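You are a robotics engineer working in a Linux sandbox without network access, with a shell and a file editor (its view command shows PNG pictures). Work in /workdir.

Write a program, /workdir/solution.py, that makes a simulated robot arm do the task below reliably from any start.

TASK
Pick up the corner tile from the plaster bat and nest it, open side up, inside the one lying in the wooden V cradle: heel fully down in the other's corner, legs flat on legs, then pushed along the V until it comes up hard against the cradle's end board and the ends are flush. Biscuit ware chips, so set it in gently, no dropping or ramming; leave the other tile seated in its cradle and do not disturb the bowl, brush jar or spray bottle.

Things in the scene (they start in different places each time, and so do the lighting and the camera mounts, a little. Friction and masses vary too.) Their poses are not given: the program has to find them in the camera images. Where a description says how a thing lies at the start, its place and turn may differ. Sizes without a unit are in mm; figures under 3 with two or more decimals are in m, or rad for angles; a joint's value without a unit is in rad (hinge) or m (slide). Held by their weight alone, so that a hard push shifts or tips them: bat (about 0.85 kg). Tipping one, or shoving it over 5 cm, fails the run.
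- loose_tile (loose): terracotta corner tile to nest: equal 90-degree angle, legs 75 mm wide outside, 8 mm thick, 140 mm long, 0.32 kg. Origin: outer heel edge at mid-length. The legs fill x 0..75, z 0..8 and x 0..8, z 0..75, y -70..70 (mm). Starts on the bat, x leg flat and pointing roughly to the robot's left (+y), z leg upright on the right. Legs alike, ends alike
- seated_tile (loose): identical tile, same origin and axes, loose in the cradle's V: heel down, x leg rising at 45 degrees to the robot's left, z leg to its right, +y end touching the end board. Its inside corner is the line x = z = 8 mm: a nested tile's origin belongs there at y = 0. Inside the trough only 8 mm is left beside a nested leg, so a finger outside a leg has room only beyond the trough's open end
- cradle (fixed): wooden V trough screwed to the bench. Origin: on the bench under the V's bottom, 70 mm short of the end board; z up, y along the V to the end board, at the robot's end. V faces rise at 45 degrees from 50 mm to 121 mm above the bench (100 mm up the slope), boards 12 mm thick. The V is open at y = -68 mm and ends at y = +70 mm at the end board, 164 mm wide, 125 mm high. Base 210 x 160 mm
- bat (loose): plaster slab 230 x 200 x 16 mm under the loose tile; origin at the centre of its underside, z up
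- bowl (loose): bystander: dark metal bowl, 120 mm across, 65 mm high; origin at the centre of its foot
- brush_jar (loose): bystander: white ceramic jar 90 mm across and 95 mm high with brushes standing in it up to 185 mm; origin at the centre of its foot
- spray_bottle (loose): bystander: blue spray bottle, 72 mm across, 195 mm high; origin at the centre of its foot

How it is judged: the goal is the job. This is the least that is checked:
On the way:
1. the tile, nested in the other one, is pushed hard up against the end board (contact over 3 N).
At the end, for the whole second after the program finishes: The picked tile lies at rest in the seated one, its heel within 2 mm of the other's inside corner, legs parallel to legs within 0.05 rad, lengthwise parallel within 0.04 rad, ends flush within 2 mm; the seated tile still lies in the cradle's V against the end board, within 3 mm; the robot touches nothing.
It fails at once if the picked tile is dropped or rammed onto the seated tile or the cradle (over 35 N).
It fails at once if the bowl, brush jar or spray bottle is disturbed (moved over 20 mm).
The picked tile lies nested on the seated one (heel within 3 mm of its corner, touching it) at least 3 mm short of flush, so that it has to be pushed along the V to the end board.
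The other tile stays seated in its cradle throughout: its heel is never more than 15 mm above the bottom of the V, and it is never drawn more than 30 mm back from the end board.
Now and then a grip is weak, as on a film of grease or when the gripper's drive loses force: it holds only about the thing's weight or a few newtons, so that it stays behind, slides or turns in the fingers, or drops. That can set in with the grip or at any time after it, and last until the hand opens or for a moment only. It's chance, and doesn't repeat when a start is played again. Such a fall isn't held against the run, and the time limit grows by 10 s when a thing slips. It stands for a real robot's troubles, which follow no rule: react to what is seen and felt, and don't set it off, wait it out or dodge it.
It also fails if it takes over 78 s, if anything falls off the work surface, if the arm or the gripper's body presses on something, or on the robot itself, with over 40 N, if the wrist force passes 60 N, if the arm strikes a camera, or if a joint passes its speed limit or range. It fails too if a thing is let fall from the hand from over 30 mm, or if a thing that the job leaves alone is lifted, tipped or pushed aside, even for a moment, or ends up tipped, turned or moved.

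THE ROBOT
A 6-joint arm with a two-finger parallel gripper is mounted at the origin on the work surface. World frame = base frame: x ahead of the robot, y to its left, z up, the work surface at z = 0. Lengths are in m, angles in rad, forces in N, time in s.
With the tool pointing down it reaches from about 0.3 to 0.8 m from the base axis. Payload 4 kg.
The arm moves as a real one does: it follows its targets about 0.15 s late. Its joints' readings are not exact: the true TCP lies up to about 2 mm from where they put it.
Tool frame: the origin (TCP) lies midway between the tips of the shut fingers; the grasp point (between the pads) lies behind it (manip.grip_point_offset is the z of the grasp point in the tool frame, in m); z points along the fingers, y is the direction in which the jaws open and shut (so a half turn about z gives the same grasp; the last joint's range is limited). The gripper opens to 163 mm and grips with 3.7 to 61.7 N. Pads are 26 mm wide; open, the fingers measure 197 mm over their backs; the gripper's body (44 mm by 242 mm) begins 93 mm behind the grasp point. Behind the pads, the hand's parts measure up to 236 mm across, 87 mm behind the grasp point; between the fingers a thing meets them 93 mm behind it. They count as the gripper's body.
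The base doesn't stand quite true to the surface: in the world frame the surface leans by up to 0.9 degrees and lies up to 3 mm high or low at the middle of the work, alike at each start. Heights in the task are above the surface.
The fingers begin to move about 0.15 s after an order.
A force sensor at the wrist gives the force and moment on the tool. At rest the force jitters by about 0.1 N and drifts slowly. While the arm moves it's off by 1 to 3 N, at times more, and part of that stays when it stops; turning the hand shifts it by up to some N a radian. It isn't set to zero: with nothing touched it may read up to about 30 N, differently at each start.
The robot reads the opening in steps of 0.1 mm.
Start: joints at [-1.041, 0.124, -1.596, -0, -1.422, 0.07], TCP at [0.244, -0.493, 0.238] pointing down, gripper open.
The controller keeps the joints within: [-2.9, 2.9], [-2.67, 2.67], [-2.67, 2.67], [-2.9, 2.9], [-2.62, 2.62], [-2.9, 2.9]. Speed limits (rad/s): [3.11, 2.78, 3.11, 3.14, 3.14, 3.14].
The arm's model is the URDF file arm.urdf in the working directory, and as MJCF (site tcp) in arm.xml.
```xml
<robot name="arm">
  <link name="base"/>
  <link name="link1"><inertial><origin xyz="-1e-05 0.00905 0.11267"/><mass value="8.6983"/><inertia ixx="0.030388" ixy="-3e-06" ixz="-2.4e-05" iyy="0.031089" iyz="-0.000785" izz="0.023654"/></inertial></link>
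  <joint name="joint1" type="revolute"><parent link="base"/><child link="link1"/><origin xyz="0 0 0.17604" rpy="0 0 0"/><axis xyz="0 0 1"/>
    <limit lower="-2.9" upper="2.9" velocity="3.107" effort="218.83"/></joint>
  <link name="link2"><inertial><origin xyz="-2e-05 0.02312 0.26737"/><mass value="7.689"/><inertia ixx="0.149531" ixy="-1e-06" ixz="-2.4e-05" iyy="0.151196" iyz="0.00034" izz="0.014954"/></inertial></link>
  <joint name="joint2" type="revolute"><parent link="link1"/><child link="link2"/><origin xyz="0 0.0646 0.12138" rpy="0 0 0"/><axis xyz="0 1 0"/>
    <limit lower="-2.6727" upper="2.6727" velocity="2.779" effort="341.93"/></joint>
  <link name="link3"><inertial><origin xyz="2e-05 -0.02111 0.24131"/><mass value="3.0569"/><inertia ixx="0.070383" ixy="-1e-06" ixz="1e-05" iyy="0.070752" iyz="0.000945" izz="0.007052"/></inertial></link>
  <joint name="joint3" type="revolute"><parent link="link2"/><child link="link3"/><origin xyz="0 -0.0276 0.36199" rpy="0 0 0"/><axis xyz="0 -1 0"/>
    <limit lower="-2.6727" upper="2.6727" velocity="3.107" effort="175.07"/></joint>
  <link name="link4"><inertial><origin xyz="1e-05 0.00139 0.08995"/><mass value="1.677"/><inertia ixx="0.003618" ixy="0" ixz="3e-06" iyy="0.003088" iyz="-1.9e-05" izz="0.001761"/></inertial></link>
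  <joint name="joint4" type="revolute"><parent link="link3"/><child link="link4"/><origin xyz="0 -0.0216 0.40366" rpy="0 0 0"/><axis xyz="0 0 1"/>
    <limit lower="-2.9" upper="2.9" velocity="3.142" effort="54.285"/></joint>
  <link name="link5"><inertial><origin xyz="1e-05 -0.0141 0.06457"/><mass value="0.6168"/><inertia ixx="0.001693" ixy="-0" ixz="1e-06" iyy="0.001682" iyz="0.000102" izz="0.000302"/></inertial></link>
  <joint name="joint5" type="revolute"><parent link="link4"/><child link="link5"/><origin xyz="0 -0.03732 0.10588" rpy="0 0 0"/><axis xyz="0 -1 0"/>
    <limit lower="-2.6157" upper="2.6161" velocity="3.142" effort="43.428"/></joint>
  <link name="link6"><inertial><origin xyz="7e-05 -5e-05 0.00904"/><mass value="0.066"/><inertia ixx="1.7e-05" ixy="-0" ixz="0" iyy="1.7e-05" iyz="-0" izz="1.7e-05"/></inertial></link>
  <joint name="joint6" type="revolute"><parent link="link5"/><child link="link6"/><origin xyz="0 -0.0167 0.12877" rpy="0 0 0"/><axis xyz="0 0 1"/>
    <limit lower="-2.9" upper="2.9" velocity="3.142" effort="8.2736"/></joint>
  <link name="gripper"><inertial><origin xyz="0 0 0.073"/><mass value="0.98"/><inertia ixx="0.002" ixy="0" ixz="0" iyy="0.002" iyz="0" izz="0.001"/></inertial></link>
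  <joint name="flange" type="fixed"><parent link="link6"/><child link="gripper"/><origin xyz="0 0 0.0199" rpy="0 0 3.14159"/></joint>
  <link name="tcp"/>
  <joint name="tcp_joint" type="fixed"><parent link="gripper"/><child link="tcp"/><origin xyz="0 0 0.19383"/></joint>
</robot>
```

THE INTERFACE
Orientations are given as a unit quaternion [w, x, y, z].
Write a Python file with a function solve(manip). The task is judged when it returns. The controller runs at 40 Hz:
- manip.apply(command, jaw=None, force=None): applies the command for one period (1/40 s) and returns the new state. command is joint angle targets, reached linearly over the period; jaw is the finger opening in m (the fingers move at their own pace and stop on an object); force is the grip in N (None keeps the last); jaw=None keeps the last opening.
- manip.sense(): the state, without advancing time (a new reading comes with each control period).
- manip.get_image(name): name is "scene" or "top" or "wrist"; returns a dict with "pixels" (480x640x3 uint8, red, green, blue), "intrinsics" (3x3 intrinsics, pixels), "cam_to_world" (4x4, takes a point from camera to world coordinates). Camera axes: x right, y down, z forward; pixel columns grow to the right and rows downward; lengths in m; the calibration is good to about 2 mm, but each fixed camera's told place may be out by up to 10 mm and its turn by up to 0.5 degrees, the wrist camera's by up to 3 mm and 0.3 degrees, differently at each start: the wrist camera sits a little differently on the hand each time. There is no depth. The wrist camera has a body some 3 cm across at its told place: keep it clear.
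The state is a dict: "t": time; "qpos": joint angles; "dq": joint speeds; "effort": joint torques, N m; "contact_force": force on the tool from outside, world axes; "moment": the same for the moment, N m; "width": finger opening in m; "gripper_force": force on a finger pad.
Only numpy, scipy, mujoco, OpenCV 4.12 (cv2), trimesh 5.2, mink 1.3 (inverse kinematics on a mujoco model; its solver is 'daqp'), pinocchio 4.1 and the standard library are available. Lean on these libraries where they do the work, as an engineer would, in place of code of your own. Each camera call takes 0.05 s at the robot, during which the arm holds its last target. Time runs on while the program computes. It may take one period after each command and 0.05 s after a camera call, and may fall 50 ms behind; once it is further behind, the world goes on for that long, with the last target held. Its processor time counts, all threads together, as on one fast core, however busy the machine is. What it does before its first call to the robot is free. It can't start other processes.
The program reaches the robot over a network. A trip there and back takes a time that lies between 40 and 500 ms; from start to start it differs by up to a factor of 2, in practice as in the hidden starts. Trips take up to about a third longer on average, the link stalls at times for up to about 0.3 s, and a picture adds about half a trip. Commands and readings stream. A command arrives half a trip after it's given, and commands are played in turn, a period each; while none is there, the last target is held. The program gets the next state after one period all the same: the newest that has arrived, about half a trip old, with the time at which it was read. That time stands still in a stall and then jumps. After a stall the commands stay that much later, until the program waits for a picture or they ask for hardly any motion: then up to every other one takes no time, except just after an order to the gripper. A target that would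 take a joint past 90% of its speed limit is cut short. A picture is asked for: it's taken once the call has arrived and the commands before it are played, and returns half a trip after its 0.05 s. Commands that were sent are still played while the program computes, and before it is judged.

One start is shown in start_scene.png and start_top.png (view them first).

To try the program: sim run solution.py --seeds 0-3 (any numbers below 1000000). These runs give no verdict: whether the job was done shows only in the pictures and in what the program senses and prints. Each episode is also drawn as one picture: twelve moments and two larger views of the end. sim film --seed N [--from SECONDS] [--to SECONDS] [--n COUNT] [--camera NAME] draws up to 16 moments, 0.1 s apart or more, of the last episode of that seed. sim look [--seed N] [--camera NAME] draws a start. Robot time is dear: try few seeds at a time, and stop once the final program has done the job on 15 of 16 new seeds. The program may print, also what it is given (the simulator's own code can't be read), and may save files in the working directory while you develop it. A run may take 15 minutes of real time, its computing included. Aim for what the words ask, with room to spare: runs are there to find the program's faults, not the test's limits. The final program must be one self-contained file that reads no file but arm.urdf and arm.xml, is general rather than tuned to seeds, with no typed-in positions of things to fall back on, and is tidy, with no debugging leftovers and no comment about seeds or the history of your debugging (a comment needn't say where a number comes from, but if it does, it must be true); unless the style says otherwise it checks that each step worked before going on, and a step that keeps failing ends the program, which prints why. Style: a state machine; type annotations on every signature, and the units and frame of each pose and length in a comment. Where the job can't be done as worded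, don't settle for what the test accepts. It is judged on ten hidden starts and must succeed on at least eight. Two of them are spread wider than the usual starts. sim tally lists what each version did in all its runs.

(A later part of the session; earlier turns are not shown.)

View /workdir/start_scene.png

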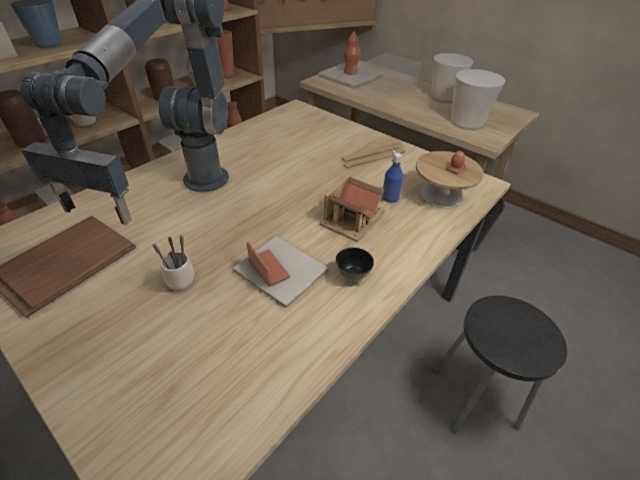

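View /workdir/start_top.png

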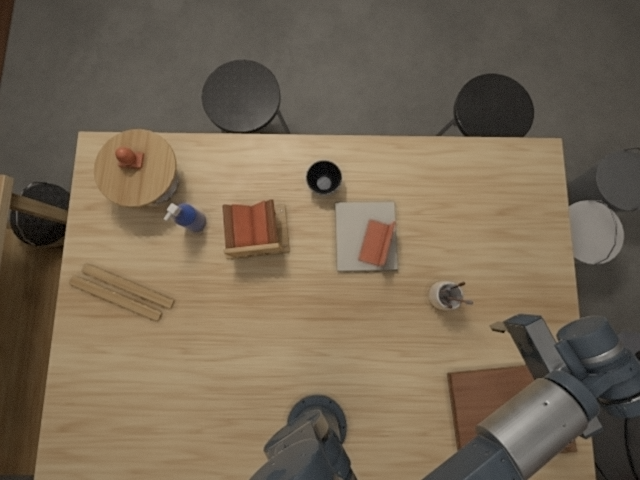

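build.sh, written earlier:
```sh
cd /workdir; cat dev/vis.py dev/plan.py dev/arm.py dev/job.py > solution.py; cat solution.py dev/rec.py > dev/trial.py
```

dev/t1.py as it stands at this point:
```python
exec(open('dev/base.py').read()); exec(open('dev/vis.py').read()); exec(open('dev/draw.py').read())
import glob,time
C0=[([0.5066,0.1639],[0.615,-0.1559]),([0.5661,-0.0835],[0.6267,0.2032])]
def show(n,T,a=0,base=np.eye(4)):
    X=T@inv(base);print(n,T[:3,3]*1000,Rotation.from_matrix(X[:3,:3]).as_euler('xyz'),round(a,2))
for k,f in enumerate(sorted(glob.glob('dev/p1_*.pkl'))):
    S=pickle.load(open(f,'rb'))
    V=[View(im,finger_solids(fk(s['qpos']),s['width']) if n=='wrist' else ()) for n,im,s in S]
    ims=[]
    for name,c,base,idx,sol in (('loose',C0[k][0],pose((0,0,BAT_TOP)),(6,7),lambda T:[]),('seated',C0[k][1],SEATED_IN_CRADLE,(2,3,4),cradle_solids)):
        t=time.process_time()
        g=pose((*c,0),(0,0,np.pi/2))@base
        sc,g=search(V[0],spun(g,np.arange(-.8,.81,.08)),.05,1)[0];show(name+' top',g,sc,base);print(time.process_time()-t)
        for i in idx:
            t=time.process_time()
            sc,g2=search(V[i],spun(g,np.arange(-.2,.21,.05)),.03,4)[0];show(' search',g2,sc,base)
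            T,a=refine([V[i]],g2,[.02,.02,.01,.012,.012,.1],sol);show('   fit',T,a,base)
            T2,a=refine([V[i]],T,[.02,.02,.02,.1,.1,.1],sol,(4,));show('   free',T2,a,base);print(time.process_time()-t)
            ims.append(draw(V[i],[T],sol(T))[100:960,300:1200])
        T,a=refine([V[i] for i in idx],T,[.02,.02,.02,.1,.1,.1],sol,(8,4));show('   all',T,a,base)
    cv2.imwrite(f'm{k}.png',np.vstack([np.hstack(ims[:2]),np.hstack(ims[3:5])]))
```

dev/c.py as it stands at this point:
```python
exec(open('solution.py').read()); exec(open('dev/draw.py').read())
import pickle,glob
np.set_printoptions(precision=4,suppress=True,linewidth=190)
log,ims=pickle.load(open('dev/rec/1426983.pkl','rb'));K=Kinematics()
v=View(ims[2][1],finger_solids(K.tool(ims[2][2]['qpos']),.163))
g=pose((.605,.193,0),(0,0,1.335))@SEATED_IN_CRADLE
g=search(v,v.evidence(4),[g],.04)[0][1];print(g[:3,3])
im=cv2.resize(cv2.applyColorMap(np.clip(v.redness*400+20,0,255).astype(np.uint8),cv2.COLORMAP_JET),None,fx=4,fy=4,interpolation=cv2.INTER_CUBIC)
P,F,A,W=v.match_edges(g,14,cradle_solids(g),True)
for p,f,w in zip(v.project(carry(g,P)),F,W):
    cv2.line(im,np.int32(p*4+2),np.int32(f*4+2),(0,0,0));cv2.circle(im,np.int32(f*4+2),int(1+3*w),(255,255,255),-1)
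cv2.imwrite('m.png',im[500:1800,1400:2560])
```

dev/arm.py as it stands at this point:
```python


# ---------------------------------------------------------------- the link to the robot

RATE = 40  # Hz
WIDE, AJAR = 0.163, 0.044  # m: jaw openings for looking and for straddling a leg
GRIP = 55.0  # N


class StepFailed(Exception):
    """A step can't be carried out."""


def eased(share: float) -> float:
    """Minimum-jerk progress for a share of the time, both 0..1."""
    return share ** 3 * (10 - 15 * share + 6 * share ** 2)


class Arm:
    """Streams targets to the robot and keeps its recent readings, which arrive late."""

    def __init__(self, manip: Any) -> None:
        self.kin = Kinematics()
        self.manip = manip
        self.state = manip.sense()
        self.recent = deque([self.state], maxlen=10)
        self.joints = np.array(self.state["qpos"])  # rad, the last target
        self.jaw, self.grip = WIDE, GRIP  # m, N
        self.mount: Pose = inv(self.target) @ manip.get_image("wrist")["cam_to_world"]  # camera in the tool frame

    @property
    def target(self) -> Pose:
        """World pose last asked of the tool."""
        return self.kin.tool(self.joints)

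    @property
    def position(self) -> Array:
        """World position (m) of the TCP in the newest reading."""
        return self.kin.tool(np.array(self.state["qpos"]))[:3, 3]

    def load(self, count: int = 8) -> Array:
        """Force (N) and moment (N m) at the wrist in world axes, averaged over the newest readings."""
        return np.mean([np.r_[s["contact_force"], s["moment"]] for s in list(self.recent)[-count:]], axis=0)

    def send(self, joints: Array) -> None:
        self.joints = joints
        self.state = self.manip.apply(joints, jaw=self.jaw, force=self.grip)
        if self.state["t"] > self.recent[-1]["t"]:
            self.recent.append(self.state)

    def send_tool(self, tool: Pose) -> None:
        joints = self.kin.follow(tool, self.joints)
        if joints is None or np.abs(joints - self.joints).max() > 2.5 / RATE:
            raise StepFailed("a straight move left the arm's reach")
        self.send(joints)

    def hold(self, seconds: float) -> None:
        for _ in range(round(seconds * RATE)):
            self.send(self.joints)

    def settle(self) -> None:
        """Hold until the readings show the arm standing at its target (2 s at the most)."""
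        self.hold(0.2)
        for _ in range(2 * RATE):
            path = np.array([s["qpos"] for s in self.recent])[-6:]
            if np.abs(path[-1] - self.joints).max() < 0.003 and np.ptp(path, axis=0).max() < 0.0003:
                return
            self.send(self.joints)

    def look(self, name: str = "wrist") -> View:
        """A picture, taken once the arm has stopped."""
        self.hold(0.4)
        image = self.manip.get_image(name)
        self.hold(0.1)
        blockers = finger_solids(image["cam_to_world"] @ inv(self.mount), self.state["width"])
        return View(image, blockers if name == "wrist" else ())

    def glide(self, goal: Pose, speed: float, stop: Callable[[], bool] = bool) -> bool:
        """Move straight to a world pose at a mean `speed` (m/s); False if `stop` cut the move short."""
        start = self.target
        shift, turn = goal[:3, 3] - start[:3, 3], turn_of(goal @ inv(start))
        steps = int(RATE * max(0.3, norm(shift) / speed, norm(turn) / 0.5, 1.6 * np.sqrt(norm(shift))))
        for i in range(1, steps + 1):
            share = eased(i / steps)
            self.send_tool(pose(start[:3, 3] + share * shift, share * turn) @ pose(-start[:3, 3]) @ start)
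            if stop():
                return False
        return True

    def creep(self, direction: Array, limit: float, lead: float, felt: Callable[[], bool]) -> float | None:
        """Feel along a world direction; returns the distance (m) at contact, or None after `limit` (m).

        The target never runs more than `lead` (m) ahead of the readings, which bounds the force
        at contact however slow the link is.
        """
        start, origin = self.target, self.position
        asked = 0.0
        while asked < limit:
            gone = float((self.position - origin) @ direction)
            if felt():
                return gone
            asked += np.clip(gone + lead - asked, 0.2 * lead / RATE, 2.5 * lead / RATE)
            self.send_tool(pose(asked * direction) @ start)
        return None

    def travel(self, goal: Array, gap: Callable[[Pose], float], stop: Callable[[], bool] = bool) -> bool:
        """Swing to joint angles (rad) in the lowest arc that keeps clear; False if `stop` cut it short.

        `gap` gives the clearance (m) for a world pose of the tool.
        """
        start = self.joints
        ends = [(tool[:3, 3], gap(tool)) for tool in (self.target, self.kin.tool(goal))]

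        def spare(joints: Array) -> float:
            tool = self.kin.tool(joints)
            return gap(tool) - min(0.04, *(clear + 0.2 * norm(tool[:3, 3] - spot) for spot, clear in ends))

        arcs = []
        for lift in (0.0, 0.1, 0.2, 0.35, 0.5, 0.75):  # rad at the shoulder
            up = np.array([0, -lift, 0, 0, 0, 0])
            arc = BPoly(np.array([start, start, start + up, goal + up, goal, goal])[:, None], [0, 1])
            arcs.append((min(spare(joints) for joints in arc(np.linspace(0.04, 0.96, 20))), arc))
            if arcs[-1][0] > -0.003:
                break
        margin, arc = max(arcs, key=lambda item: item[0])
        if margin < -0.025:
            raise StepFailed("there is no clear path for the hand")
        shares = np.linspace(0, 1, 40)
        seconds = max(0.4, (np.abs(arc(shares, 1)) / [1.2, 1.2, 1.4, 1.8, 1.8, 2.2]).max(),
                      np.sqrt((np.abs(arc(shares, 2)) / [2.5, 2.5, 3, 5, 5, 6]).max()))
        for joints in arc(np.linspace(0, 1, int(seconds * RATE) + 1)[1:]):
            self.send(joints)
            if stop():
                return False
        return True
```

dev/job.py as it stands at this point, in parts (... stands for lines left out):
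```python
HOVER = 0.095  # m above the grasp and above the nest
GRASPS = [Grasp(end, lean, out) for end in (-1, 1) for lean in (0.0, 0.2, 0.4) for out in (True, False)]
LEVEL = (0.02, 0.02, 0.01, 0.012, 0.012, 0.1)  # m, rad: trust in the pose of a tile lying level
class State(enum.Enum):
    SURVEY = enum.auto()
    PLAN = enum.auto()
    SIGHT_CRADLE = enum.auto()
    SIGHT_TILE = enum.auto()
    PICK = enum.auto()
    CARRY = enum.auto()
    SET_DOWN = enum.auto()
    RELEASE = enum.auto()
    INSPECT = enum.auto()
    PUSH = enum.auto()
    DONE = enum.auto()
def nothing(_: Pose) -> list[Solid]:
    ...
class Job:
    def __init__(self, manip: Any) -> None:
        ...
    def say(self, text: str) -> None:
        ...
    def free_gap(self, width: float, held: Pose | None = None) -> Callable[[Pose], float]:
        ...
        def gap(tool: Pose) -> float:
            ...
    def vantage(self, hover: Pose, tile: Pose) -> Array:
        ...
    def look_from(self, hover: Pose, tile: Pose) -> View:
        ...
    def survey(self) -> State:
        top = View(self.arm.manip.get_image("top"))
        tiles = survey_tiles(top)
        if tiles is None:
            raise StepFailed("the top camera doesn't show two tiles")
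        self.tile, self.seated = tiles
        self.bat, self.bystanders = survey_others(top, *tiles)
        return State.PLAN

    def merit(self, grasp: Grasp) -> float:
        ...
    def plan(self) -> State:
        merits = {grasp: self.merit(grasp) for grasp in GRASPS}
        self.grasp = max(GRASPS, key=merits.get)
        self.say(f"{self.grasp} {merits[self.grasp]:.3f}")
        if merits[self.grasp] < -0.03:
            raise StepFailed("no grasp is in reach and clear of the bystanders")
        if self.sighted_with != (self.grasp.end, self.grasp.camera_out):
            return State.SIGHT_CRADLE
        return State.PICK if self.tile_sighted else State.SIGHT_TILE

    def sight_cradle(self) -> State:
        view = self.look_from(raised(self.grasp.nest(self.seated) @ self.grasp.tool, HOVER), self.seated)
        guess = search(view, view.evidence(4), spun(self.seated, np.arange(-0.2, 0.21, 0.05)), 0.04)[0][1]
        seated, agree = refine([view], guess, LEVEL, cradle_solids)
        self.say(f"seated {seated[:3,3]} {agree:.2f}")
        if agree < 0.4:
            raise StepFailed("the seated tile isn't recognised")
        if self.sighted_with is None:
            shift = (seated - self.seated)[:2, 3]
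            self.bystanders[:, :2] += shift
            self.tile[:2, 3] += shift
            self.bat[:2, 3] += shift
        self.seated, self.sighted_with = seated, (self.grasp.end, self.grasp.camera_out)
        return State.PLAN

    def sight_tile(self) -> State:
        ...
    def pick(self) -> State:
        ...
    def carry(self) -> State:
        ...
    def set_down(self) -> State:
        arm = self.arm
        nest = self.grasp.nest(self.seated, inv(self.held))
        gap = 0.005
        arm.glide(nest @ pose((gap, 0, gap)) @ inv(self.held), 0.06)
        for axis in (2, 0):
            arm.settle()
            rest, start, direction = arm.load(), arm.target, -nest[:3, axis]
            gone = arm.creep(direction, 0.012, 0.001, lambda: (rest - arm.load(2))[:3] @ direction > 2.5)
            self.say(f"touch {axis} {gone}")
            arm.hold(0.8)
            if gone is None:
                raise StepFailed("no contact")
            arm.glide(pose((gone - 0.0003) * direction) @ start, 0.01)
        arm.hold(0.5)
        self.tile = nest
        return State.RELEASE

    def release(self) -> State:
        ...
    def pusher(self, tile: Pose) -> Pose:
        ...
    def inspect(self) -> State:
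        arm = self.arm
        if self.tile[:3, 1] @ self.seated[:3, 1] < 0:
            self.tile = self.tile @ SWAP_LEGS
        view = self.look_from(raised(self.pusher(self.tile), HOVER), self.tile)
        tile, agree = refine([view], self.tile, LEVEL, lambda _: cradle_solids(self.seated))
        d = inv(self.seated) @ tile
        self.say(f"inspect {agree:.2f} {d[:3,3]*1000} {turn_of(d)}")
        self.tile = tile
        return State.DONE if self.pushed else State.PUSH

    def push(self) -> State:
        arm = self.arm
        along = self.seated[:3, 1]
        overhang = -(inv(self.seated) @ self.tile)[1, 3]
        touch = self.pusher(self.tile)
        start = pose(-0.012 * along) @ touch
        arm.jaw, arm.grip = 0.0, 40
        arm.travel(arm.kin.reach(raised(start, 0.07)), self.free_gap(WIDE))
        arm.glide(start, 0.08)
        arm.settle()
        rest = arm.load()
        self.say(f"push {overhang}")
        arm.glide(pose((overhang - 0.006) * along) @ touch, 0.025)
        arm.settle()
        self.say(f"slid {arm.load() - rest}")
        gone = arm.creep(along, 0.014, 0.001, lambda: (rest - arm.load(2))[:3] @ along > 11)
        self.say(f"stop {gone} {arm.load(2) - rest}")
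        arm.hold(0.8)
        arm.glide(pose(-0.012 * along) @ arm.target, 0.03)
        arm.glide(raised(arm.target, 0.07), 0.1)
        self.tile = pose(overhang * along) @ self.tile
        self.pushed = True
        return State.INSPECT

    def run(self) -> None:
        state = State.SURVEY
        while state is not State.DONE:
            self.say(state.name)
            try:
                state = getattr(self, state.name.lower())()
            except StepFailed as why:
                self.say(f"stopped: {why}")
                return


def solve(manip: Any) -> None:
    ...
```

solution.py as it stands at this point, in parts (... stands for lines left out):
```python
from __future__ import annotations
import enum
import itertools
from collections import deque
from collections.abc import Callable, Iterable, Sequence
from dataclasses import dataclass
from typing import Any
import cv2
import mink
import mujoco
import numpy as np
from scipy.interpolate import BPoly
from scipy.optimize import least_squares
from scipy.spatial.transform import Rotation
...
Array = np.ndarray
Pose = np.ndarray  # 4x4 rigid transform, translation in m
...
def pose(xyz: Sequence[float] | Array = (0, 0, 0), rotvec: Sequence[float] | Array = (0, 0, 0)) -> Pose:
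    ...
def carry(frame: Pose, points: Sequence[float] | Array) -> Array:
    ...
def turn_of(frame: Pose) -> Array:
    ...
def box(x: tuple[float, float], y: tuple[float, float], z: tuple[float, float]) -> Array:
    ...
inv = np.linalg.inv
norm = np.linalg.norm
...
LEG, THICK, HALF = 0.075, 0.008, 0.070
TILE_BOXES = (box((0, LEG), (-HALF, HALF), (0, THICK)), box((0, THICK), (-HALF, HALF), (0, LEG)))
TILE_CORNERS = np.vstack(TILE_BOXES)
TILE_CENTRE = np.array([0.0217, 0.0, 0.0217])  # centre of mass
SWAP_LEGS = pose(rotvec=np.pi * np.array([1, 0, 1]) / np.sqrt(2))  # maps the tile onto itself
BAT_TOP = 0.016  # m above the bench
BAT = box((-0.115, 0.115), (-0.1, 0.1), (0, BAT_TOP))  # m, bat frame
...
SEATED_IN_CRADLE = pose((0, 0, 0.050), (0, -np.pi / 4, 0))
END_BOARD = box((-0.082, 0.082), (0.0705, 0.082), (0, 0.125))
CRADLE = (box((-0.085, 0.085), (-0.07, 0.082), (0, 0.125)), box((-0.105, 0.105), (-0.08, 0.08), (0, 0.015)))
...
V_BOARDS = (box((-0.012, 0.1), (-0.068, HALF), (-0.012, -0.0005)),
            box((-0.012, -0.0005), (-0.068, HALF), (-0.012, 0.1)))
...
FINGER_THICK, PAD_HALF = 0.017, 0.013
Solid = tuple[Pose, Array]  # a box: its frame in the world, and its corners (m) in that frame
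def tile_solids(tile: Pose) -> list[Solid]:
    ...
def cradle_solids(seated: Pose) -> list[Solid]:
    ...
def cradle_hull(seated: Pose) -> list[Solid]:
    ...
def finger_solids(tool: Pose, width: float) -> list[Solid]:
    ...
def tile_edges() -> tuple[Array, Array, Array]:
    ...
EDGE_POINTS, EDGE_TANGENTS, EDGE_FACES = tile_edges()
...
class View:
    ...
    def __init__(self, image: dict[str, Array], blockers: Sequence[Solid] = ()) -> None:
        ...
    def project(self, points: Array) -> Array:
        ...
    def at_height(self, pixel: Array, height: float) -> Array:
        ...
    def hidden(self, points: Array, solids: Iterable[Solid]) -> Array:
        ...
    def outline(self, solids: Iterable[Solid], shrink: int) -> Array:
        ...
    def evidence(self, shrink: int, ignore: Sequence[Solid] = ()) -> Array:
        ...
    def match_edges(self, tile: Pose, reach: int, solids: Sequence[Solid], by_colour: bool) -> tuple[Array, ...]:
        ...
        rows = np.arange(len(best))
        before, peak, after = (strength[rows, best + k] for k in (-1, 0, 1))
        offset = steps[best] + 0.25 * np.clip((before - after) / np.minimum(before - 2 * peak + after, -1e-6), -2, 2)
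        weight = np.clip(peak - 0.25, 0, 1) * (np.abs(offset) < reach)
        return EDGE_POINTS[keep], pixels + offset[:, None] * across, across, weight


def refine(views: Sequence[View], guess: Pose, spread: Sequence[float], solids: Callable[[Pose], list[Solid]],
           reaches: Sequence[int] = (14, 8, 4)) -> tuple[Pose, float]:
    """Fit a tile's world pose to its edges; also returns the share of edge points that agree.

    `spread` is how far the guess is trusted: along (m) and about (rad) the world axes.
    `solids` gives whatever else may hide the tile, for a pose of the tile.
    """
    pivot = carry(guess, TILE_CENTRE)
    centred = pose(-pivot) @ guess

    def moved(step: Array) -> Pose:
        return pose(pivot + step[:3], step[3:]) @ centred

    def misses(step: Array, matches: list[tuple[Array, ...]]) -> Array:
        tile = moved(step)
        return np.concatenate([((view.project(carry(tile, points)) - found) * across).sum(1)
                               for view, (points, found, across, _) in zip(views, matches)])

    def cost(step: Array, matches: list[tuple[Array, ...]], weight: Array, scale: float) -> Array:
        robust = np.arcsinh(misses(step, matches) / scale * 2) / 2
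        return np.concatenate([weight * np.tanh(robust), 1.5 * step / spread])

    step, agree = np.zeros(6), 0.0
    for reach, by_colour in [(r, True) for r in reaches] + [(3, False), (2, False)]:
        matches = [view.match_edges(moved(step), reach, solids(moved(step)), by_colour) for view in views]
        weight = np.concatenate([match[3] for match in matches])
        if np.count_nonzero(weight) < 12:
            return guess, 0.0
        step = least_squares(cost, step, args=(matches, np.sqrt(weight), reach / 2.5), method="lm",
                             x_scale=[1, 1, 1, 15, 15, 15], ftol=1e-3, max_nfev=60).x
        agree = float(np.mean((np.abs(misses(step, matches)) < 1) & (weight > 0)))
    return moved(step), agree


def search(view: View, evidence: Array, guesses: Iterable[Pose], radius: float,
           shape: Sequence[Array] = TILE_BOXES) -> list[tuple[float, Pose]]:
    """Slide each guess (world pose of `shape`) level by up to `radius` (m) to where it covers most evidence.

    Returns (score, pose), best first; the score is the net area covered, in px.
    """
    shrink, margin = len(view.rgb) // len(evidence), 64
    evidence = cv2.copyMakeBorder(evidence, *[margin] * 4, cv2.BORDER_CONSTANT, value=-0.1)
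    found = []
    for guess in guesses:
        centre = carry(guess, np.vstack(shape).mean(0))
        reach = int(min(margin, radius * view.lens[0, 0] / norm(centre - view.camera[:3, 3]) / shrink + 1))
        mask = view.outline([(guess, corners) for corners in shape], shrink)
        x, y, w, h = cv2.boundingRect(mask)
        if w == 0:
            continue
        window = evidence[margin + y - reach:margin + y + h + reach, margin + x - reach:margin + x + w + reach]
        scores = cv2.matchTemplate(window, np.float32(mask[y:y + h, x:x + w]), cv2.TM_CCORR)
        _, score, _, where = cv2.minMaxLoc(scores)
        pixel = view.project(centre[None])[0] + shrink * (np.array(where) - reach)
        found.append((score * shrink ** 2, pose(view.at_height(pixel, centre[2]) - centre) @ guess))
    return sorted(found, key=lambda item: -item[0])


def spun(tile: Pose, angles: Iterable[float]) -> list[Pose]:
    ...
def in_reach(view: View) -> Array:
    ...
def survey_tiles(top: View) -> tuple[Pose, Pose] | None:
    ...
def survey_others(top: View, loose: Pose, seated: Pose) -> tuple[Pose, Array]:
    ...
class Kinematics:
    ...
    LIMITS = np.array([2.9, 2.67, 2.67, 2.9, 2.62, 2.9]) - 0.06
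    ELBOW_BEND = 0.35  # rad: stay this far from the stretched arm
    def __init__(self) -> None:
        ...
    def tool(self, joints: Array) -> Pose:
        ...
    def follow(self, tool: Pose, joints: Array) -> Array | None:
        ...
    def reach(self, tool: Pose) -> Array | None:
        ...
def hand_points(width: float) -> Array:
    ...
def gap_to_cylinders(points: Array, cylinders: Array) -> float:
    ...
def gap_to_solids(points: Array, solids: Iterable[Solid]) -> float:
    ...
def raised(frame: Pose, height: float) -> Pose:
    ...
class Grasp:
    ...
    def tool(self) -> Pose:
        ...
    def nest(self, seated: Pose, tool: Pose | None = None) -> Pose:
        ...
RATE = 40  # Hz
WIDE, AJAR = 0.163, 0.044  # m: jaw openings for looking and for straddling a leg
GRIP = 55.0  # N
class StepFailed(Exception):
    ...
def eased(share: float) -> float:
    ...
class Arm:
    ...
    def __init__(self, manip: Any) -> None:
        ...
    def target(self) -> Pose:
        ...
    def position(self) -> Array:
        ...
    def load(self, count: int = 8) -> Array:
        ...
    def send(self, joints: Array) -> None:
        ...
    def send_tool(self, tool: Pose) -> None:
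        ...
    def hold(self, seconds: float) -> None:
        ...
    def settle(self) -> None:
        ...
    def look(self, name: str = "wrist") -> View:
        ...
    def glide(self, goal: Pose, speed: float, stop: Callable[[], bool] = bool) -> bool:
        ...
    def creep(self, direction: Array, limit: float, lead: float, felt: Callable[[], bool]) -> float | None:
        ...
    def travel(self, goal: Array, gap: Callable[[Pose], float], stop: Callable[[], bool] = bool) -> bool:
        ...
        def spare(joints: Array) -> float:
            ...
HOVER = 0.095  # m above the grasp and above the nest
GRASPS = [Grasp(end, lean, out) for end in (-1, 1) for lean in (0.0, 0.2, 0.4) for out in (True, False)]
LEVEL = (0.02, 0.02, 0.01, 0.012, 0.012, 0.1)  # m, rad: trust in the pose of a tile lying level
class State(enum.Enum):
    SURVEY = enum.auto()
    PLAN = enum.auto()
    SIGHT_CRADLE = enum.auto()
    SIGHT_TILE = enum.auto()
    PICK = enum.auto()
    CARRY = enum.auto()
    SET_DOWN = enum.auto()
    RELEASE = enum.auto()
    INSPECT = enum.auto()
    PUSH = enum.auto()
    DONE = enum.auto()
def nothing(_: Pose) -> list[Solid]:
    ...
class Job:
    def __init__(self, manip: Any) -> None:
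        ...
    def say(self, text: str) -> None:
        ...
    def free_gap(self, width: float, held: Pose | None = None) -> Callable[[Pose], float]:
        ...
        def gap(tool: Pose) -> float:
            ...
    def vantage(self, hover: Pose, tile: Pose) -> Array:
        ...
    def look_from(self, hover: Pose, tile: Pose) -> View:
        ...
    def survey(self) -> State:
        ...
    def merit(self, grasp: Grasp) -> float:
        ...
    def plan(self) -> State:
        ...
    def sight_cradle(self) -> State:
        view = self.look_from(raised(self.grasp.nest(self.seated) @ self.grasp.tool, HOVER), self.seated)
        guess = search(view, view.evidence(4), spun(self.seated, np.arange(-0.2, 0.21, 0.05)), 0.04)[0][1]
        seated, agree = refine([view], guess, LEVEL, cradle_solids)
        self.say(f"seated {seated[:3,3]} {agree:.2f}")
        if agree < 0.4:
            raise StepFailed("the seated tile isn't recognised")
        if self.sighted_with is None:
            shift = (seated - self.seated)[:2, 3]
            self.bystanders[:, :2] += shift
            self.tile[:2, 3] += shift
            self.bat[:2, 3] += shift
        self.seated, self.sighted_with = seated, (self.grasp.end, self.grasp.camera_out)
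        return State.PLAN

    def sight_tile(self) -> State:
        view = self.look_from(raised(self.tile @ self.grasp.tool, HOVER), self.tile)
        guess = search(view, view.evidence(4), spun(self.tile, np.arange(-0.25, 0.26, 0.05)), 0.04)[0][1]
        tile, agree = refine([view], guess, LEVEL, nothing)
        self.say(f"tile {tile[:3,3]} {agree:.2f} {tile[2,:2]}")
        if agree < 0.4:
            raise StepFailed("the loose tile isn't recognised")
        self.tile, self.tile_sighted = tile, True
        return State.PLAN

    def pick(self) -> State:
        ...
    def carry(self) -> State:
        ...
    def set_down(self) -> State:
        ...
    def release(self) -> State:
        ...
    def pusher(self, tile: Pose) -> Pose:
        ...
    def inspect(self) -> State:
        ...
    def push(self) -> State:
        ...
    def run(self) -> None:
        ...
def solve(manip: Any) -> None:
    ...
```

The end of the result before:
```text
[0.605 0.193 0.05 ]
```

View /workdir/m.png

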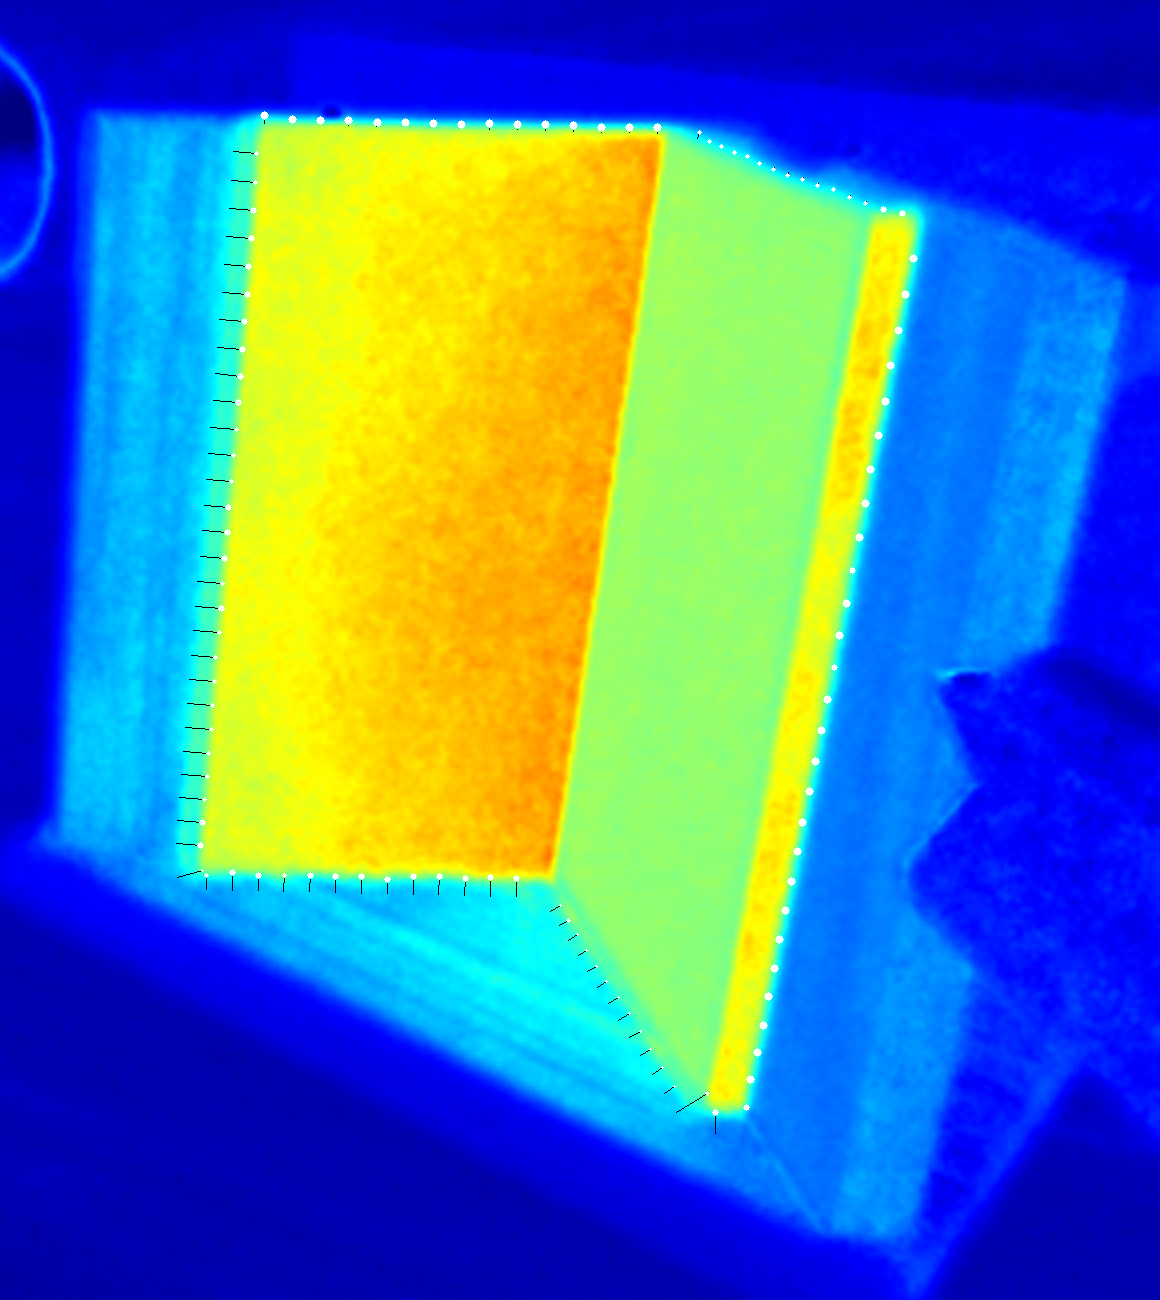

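```bash
cd /workdir; python - <<'E'
s=open('dev/vis.py').read()
a=s.index("    step, agree = np.zeros(6), 0.0");b=s.index("def search(")
s=s[:a]+'''    def descend(step: Array, stages: Iterable[int], by_colour: bool) -> tuple[float, Array]:
        agree = 0.0
        for reach in stages:
            points, found, across, weight = view.match_edges(moved(step), reach, solids(moved(step)), by_colour)
            if np.count_nonzero(weight) < 12:
                return 0.0, step

            def misses(trial: Array) -> Array:
                return ((view.project(carry(moved(trial), points)) - found) * across).sum(1)

            def cost(trial: Array) -> Array:
                robust = np.tanh(np.arcsinh(5 * misses(trial) / reach) / 2)
                return np.concatenate([np.sqrt(weight) * robust, 1.5 * trial / spread])

            step = least_squares(cost, step, method="lm", x_scale=[1, 1, 1, 15, 15, 15], ftol=1e-3, max_nfev=60).x
            agree = float(np.mean(np.exp(-misses(step) ** 2) * np.minimum(2 * weight, 1)))
        return agree, step

    rough = descend(np.zeros(6), reaches, True)[1]
    # Narrow faces put false edges next to true ones, which reads as a wrong distance: try several.
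    sight = np.r_[pivot - view.camera[:3, 3], 0, 0, 0]
    agree, step = max((descend(rough + share * sight, (3, 2), False) for share in (0, -0.012, 0.012, -0.025)),
                      key=lambda fit: fit[0])
    return moved(step), agree


'''+s[b:]
a=s.index("    def misses(step: Array, matches");b=s.index("    def descend(")
s=s[:a]+s[b:]
s=s.replace("def refine(views: Sequence[View],","def refine(view: View,")
open('dev/vis.py','w').write(s)
E
sed -i 's/refine(\[view\]/refine(view/' dev/job.py; sh dev/build.sh
cat > dev/c.py <<'E'
exec(open('solution.py').read()); exec(open('dev/draw.py').read())
import pickle,glob,time
np.set_printoptions(precision=2,suppress=True,linewidth=190)
log,ims=pickle.load(open('dev/rec/1426983.pkl','rb'));K=Kinematics()
P=[pickle.load(open(f,'rb')) for f in sorted(glob.glob('dev/p1_*.pkl'))]
def V(e): return View(e[1],finger_solids(K.tool(e[2]['qpos']),e[2]['width']))
def t(e,g,sol):
    v=V(e);t0=time.process_time();T,a=refine(v,search(v,v.evidence(4),[g],.04)[0][1],LEVEL,sol);d=inv(g)@T;print(d[:3,3]*1000,turn_of(d)*1000,round(a,2),round(time.process_time()-t0,2));return T
g=pose((.613,-.1655,0),(0,0,1.85))@SEATED_IN_CRADLE
for i in (2,3,4): t(P[0][i],g,cradle_solids)
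g=pose((.605,.1892,-.0036),(0,0,1.335))@SEATED_IN_CRADLE
print('contact',(inv(g)@pose((.6025,.1972,.0377-.05),(0,0,1.335))@SEATED_IN_CRADLE@pose((.0048,0,.00665)))[:3,3]*1000)
for e in (P[1][2],P[1][3],P[1][4],ims[2]): S=t(e,g,cradle_solids)
t(ims[6],g@pose((.008,-.037,.008)),cradle_solids);t(ims[7],g@pose((.008,0,.008)),nothing)
g=pose((.570,-.1185,.016),(0,0,1.967))
for e in (P[1][6],P[1][7],ims[3]): t(e,g,nothing)
G=Grasp(-1,0,True);O=[]
for e in ims[4:6]:
    v=V(e);g=K.tool(e[2]['qpos'])@inv(G.tool);T,a=refine(v,g,(.005,)*3+(.015,)*3,nothing);d=inv(g)@T;print(d[:3,3]*1000,turn_of(d)*1000,round(a,2));O.append(draw(v,[T],z=4)[880:,800:1800])
cv2.imwrite('m.png',np.hstack(O))
E
python dev/c.py
```

View /workdir/m.png

```text
[-0.35  0.16 -0.71] [-0.86 -5.32  1.13] 0.68 0.05
[-0.55 -0.25 -0.35] [-1.52 -5.97  1.65] 0.66 0.04
[-0.45  0.12 -5.2 ] [-5.88  2.36  6.76] 0.7 0.04
contact [ 3.74  4.3  -4.59]
[-0.2   0.1  -0.02] [-2.03  0.38  1.53] 0.83 0.04
[ 0.11 -0.16 -0.1 ] [-2.57  0.82  2.28] 0.73 0.04
[ 0.35  1.85 -5.39] [-0.56  0.23  0.11] 0.67 0.04
[ 2.51 -0.44 -2.84] [-9.92 -7.04  6.11] 0.7 0.04
[-1.09  1.97 -1.69] [-0.8   7.63 -2.26] 0.77 0.05
[-0.64 -0.02 -1.8 ] [-1.6   4.91  0.43] 0.76 0.04
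[ 0.02 -0.9  -0.11] [ 0.6  23.68  1.13] 0.71 0.04
[-0.15 -0.08 -2.85] [ 5.91  3.71 -0.99] 0.72 0.04
[-1.2  -1.32 -0.4 ] [-8.79  9.47 -1.67] 0.75 0.04
[-1.22  0.71 -2.73] [ 3.06  0.22 -4.54] 0.65
[-1.66  0.83 -3.27] [ 6.36 -3.77 -0.66] 0.61
```

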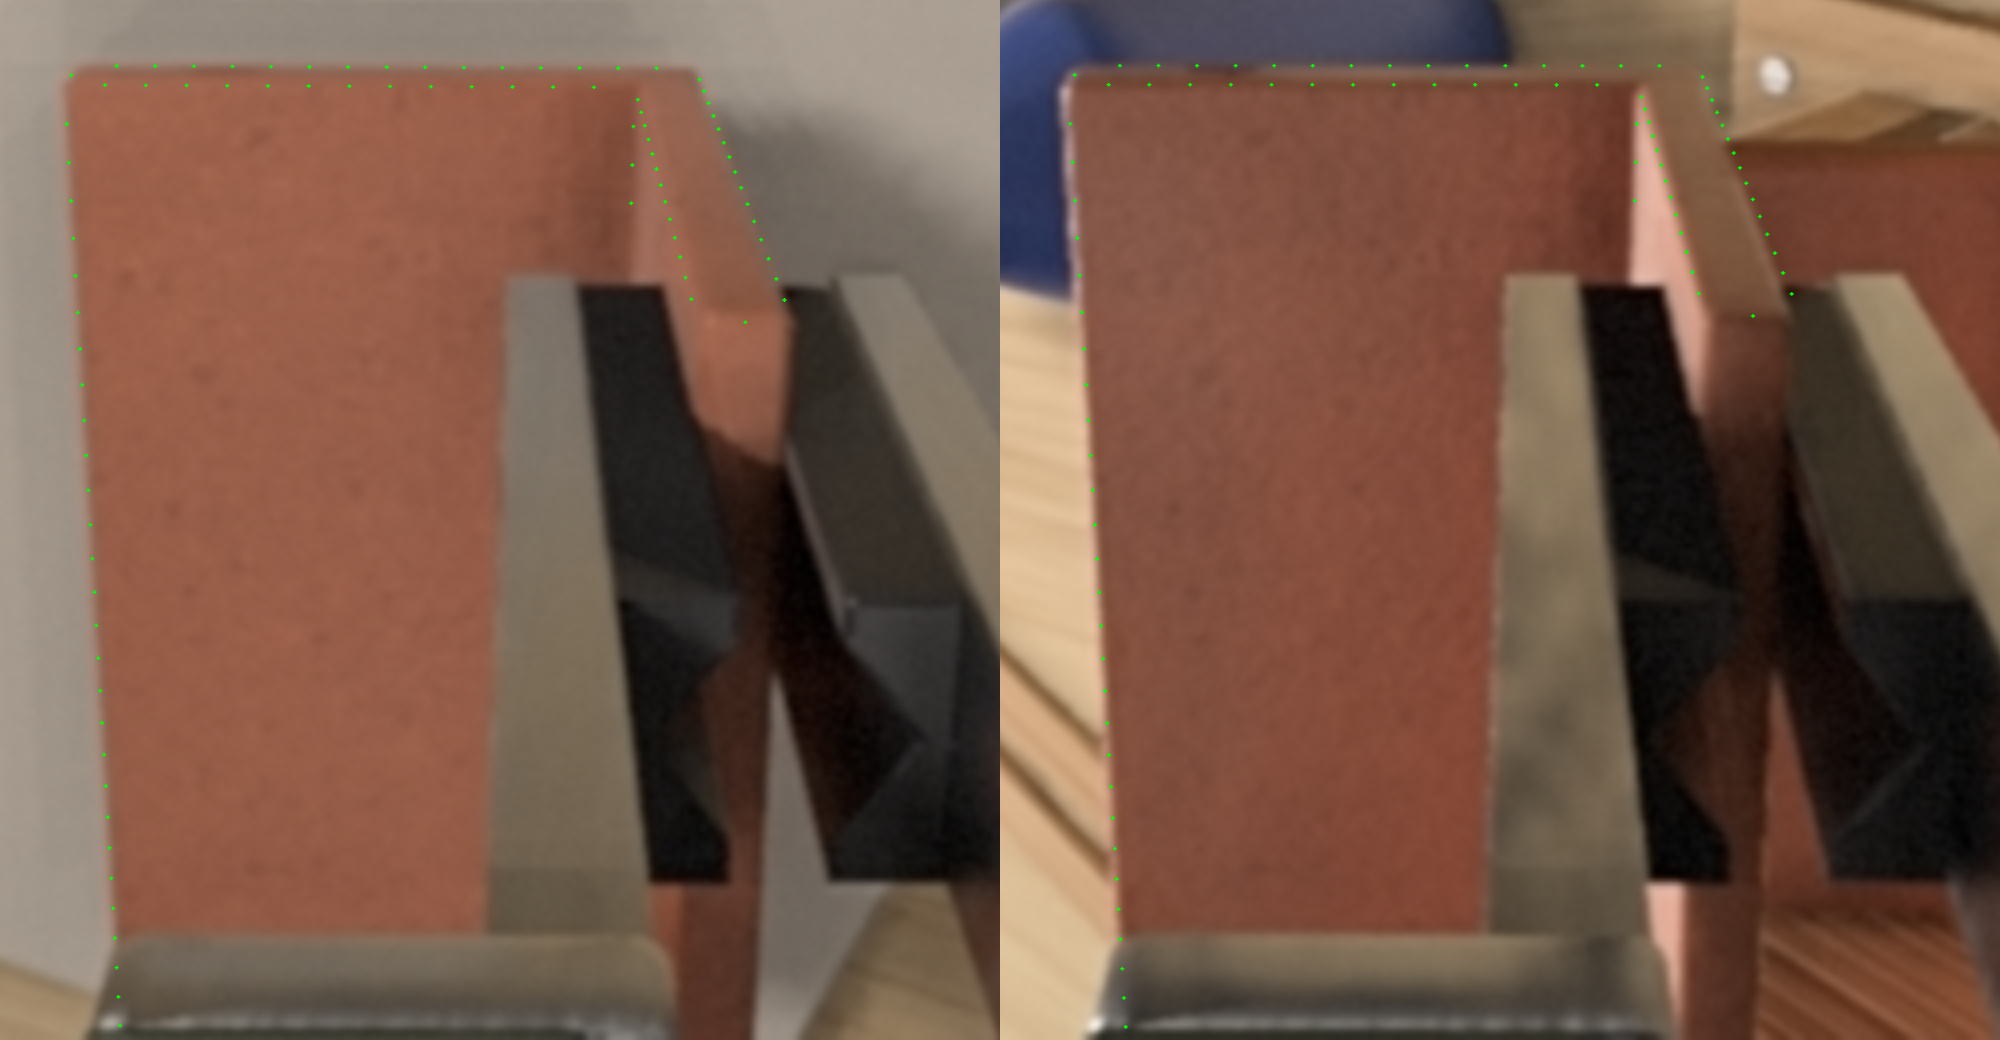

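```bash
cd /workdir; python - <<'E'
s=open('dev/arm.py').read()
a=s.index("    def creep(");b=s.index("    def travel(")
s=s[:a]+'''    def creep(self, direction: Array, limit: float, overrun: float, force: float, rest: Array) -> float | None:
        """Feel along a world direction until the push on the tool exceeds the load at `rest` by `force` (N).

        Returns the distance (m) asked for by then, or None after `limit` (m). The pace is such that
        the target runs on by only `overrun` (m) before the news of a contact arrives.
        """
        start, asked, stale = self.target, 0.0, 0
        while asked < limit:
            if (rest - self.load(2))[:3] @ direction > force:
                return asked
            if stale < 3:  # wait while the link stalls
                asked += overrun / self.delay / RATE
            before = self.state["t"]
            self.send_tool(pose(asked * direction) @ start)
            stale = 0 if self.state["t"] > before else stale + 1
        return None

'''+s[b:]
s=s.replace('''        for joints in arc(np.linspace(0, 1, int(seconds * RATE) + 1)[1:]):
            self.send(joints)
            if stop():
                return False
        return True
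''','''        path = arc(np.linspace(0, 1, int(seconds * RATE) + 1))
        lags = []
        for i, joints in enumerate(path[1:], 1):
            self.send(joints)
            if stop():
                return False
            if norm(self.state["dq"]) > 0.2:
                lags.append(i - norm(path[:i + 1] - self.state["qpos"], axis=1).argmin())
        if len(lags) > 15:
            self.delay = max(0.25, float(np.median(lags)) / RATE)
        return True
''')
s=s.replace("        self.jaw, self.grip = WIDE, GRIP  # m, N\n","        self.jaw, self.grip = WIDE, GRIP  # m, N\n        self.delay = 0.8  # s from giving a target to reading its effect; measured on each swing\n")
open('dev/arm.py','w').write(s)
s=open('dev/job.py').read()
s=s.replace("""        if self.sighted_with != (self.grasp.end, self.grasp.camera_out):
            return State.SIGHT_CRADLE
""","").replace("top, *tiles)\n        return State.PLAN","top, *tiles)\n        return State.SIGHT_CRADLE")
s=s.replace("raised(self.grasp.nest(self.seated) @ self.grasp.tool, HOVER), self.seated)","raised(self.pusher(self.seated), HOVER), self.seated)")
s=s.replace("self.seated, self.sighted_with = seated, (self.grasp.end, self.grasp.camera_out)","self.seated = seated")
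s=s.replace("look_from(raised(self.pusher(self.tile), HOVER), self.tile)","look_from(raised(self.pusher(self.seated), HOVER), self.seated)")
a=s.index("        gap = 0.005");b=s.index("        self.tile = nest")
s=s[:a]+'''        gap = 0.008
        arm.glide(nest @ pose((gap, 0, gap)) @ inv(self.held), 0.06)
        for axis, overrun, back in ((2, 0.0008, 0.0016), (0, 0.0012, 0.0012)):
            arm.settle()
            rest, direction = arm.load(), -nest[:3, axis]
            gone = arm.creep(direction, 0.018, overrun, 2.0, rest)
            d = inv(nest) @ arm.kin.tool(arm.state['qpos']) @ self.held
            self.say(f"touch {axis} {gone} at {d[:3,3]*1000} delay {arm.delay}")
            if gone is None:
                raise StepFailed("no contact")
            arm.send_tool(pose(-back * direction) @ arm.target)
            arm.hold(arm.delay)
        arm.glide(pose(-0.0008 * nest[:3, 2]) @ arm.target, 0.01)
'''+s[b:]
s=s.replace("gone = arm.creep(along, 0.014, 0.001, lambda: (rest - arm.load(2))[:3] @ along > 11)","gone = arm.creep(along, 0.018, 0.0015, 10, rest)").replace("overhang - 0.006","overhang - 0.008").replace("        arm.hold(0.8)\n        arm.glide(pose(-0.012","        arm.hold(0.2)\n        arm.glide(pose(-0.012")
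s=s.replace("""            self.say(state.name)
""","").replace("""                self.say(f"stopped: {why}")
""","""                self.say(f"stopped: {why}")
                self.arm.look("scene")
""")
open('dev/job.py','w').write(s)
E
sh dev/build.sh; sim run dev/trial.py --seeds 35-38
```

```text
seed 35: ran (37.85 s, 0.19 s of it while the program computed)
  peaks (forces smoothed over 0.04 s; joint_speed as a share of its limit): {'wrist_N': 16.07, 'joint_speed': 0.69}
  printed:
      2.6 s  seated [ 0.528 -0.311  0.047] 0.72
      2.6 s  Grasp(end=1, lean=0.0, camera_out=True) 0.029
      4.8 s  tile [0.604 0.071 0.009] 0.66 [-0.007  0.001]
      4.8 s  Grasp(end=1, lean=0.0, camera_out=True) 0.038
      6.7 s  at pick [-4.061  2.948 -0.463  0.115  0.16   0.042]
      7.6 s  gripped [-3.422  2.966 -0.471  0.238  0.022  0.054] 0.0078000000000000005 54.99249458312988
      8.9 s  lifted [-4.352  2.74  -3.646  0.138  0.311  0.045] 0.0078000000000000005 54.993141889572144 0.68 [ 1.869 -1.592 -0.327] [-0.001 -0.002  0.003]
     12.0 s  hover [-2.557  4.398 -4.953  1.264  0.283  0.029] 0.0078000000000000005 54.99167203903198 0.75 [0.245 0.083 0.449] [0.009 0.002 0.002]
     19.5 s  touch 2 0.01157333333333337 at [ 8.011  0.161 -2.705] delay 0.375
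     21.0 s  touch 0 0.0028800000000000023 at [ 6.838  0.374 -1.646] delay 0.375
     22.8 s  released
     26.6 s  inspect 0.72 [  8.151 -39.053   7.772] [ 0.002 -0.005 -0.006]
     29.1 s  push 0.039052800637325025
     31.2 s  slid [ 1.953  2.044  0.969  0.404 -0.32   0.035]
     33.3 s  stop 0.008400000000000005 [ 9.273  4.353 -2.525  0.804 -1.801  0.019]
     36.3 s  inspect 0.70 [ 8.493 -0.96   7.924] [-0.    -0.006 -0.002]
    dev/rec/1445632.pkl
seed 36: ran (40.02 s, 0.21 s of it while the program computed)
  peaks (forces smoothed over 0.04 s; joint_speed as a share of its limit): {'wrist_N': 19.25, 'joint_speed': 0.39}
  printed:
      3.9 s  seated [0.43  0.108 0.048] 0.61
      3.9 s  Grasp(end=-1, lean=0.0, camera_out=True) 0.037
      6.0 s  tile [ 0.538 -0.228  0.013] 0.70 [-0.001  0.   ]
      6.0 s  Grasp(end=-1, lean=0.0, camera_out=True) 0.045
      7.9 s  at pick [-3.07   1.277 -1.741 -0.01   0.008  0.018]
      8.7 s  gripped [-2.762  1.351 -3.684 -0.079 -0.043  0.018] 0.0078000000000000005 54.994584918022156
     10.1 s  lifted [-3.157  1.067 -5.261 -0.082 -0.175  0.018] 0.0078000000000000005 54.99272704124451 0.66 [-1.71   0.745 -1.067] [-0.004 -0.002 -0.   ]
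     12.6 s  hover [-3.12   3.004 -5.035 -1.213 -0.111  0.02 ] 0.0078000000000000005 55.01415967941284 0.66 [-0.395 -0.012  0.09 ] [0.001 0.004 0.002]
     20.6 s  touch 2 0.014114285714285624 at [ 7.978 -0.032 -5.241] delay 0.35
     22.0 s  touch 0 0.0024000000000000007 at [ 7.695 -0.201 -5.45 ] delay 0.35
     23.8 s  released
     27.5 s  inspect 0.78 [  4.011 -37.432   4.691] [-0.001 -0.     0.001]
     30.2 s  push 0.03743186265239895
     32.3 s  slid [ 2.022 -0.881  1.143 -0.201 -0.415  0.002]
     35.5 s  stop 0.01249999999999998 [10.576 -1.593 -3.062 -0.289 -2.014  0.071]
     38.5 s  inspect 0.78 [3.756 1.365 4.501] [-0.002  0.    -0.001]
    dev/rec/1445700.pkl
seed 37: ran (36.11 s, 0.26 s of it while the program computed)
  peaks (forces smoothed over 0.04 s; joint_speed as a share of its limit): {'wrist_N': 16.5, 'joint_speed': 0.68}
  printed:
      2.7 s  seated [ 0.614 -0.209  0.047] 0.80
      2.7 s  Grasp(end=1, lean=0.0, camera_out=True) 0.032
      4.8 s  tile [0.586 0.175 0.008] 0.66 [-0.001  0.002]
      4.8 s  Grasp(end=1, lean=0.0, camera_out=True) 0.040
      6.5 s  at pick [ 3.184  3.682 -4.979 -0.03   0.078  0.035]
      7.4 s  gripped [ 3.59   3.717 -5.895 -0.012  0.017  0.06 ] 0.0078000000000000005 54.99468147754669
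      8.7 s  lifted [ 3.041  3.679 -7.612  0.041  0.188  0.038] 0.0078000000000000005 54.99325096607208 0.77 [-0.166 -0.511  3.236] [-0.004 -0.003 -0.003]
     11.3 s  hover [-2.398  2.546 -6.37   1.111  0.017 -0.059] 0.0078000000000000005 54.994343519210815 0.75 [ 0.275 -0.513 -0.966] [-0.003 -0.     0.001]
     17.3 s  touch 2 0.009599999999999977 at [ 7.938  0.047 -0.746] delay 0.35
     19.5 s  touch 0 0.0054857142857142795 at [4.315 0.055 0.304] delay 0.35
     21.2 s  released
     24.7 s  inspect 0.78 [  7.753 -39.684   7.465] [ 0.002  0.    -0.005]
     27.1 s  push 0.03968392303571022
     29.3 s  slid [ 1.779  1.581  1.641  0.29  -0.384  0.016]
     31.6 s  stop 0.010615384615384629 [ 9.753  2.868 -2.415  0.441 -1.91  -0.043]
     34.6 s  inspect 0.81 [ 8.071 -0.132  7.555] [-0.001 -0.002 -0.   ]
    dev/rec/1445472.pkl
seed 38: ran (37.3 s, 0.22 s of it while the program computed)
  peaks (forces smoothed over 0.04 s; joint_speed as a share of its limit): {'wrist_N': 18.9, 'joint_speed': 0.39}
  printed:
      3.9 s  seated [0.491 0.159 0.045] 0.77
      3.9 s  Grasp(end=-1, lean=0.0, camera_out=True) 0.037
      6.0 s  tile [ 0.541 -0.119  0.015] 0.62 [-0.012  0.002]
      6.0 s  Grasp(end=-1, lean=0.0, camera_out=True) 0.045
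      7.9 s  at pick [ 7.16   2.328  0.741  0.084 -0.184 -0.118]
      8.8 s  gripped [ 7.277  2.098  0.999  0.194 -0.177 -0.135] 0.00792 14.964965879917145
     10.4 s  lifted [ 7.312  1.966 -1.983  0.031 -0.348 -0.117] 0.0078000000000000005 54.970571994781494 0.62 [-0.846  0.763 -1.935] [ 0.001  0.001 -0.006]
     12.9 s  hover [ 7.496  1.47  -3.488 -1.1   -0.397 -0.212] 0.0078000000000000005 54.9931401014328 0.76 [-0.321 -0.471  0.58 ] [-0.003 -0.001  0.003]
     19.6 s  touch 2 0.009653333333333344 at [ 7.918 -0.081 -0.737] delay 0.375
     21.0 s  touch 0 0.0025600000000000015 at [ 7.563 -0.169 -1.072] delay 0.375
     22.8 s  released
     25.9 s  inspect 0.81 [  7.728 -37.544   7.812] [ 0.002  0.005 -0.003]
     28.4 s  push 0.03754365096578516
     30.4 s  slid [ 1.843 -0.523  0.774 -0.135 -0.363  0.004]
     32.7 s  stop 0.008600000000000003 [10.299 -0.691 -3.087 -0.108 -1.919  0.087]
     35.8 s  inspect 0.81 [ 8.09  -0.05   8.129] [ 0.001  0.006 -0.002]
    dev/rec/1445581.pkl
seed 35 drawn, picture: /workdir/pics/film_8_35.png
seed 36 drawn, picture: /workdir/pics/film_8_36.png
seed 37 drawn, picture: /workdir/pics/film_8_37.png
seed 38 drawn, picture: /workdir/pics/film_8_38.png
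4 run
```

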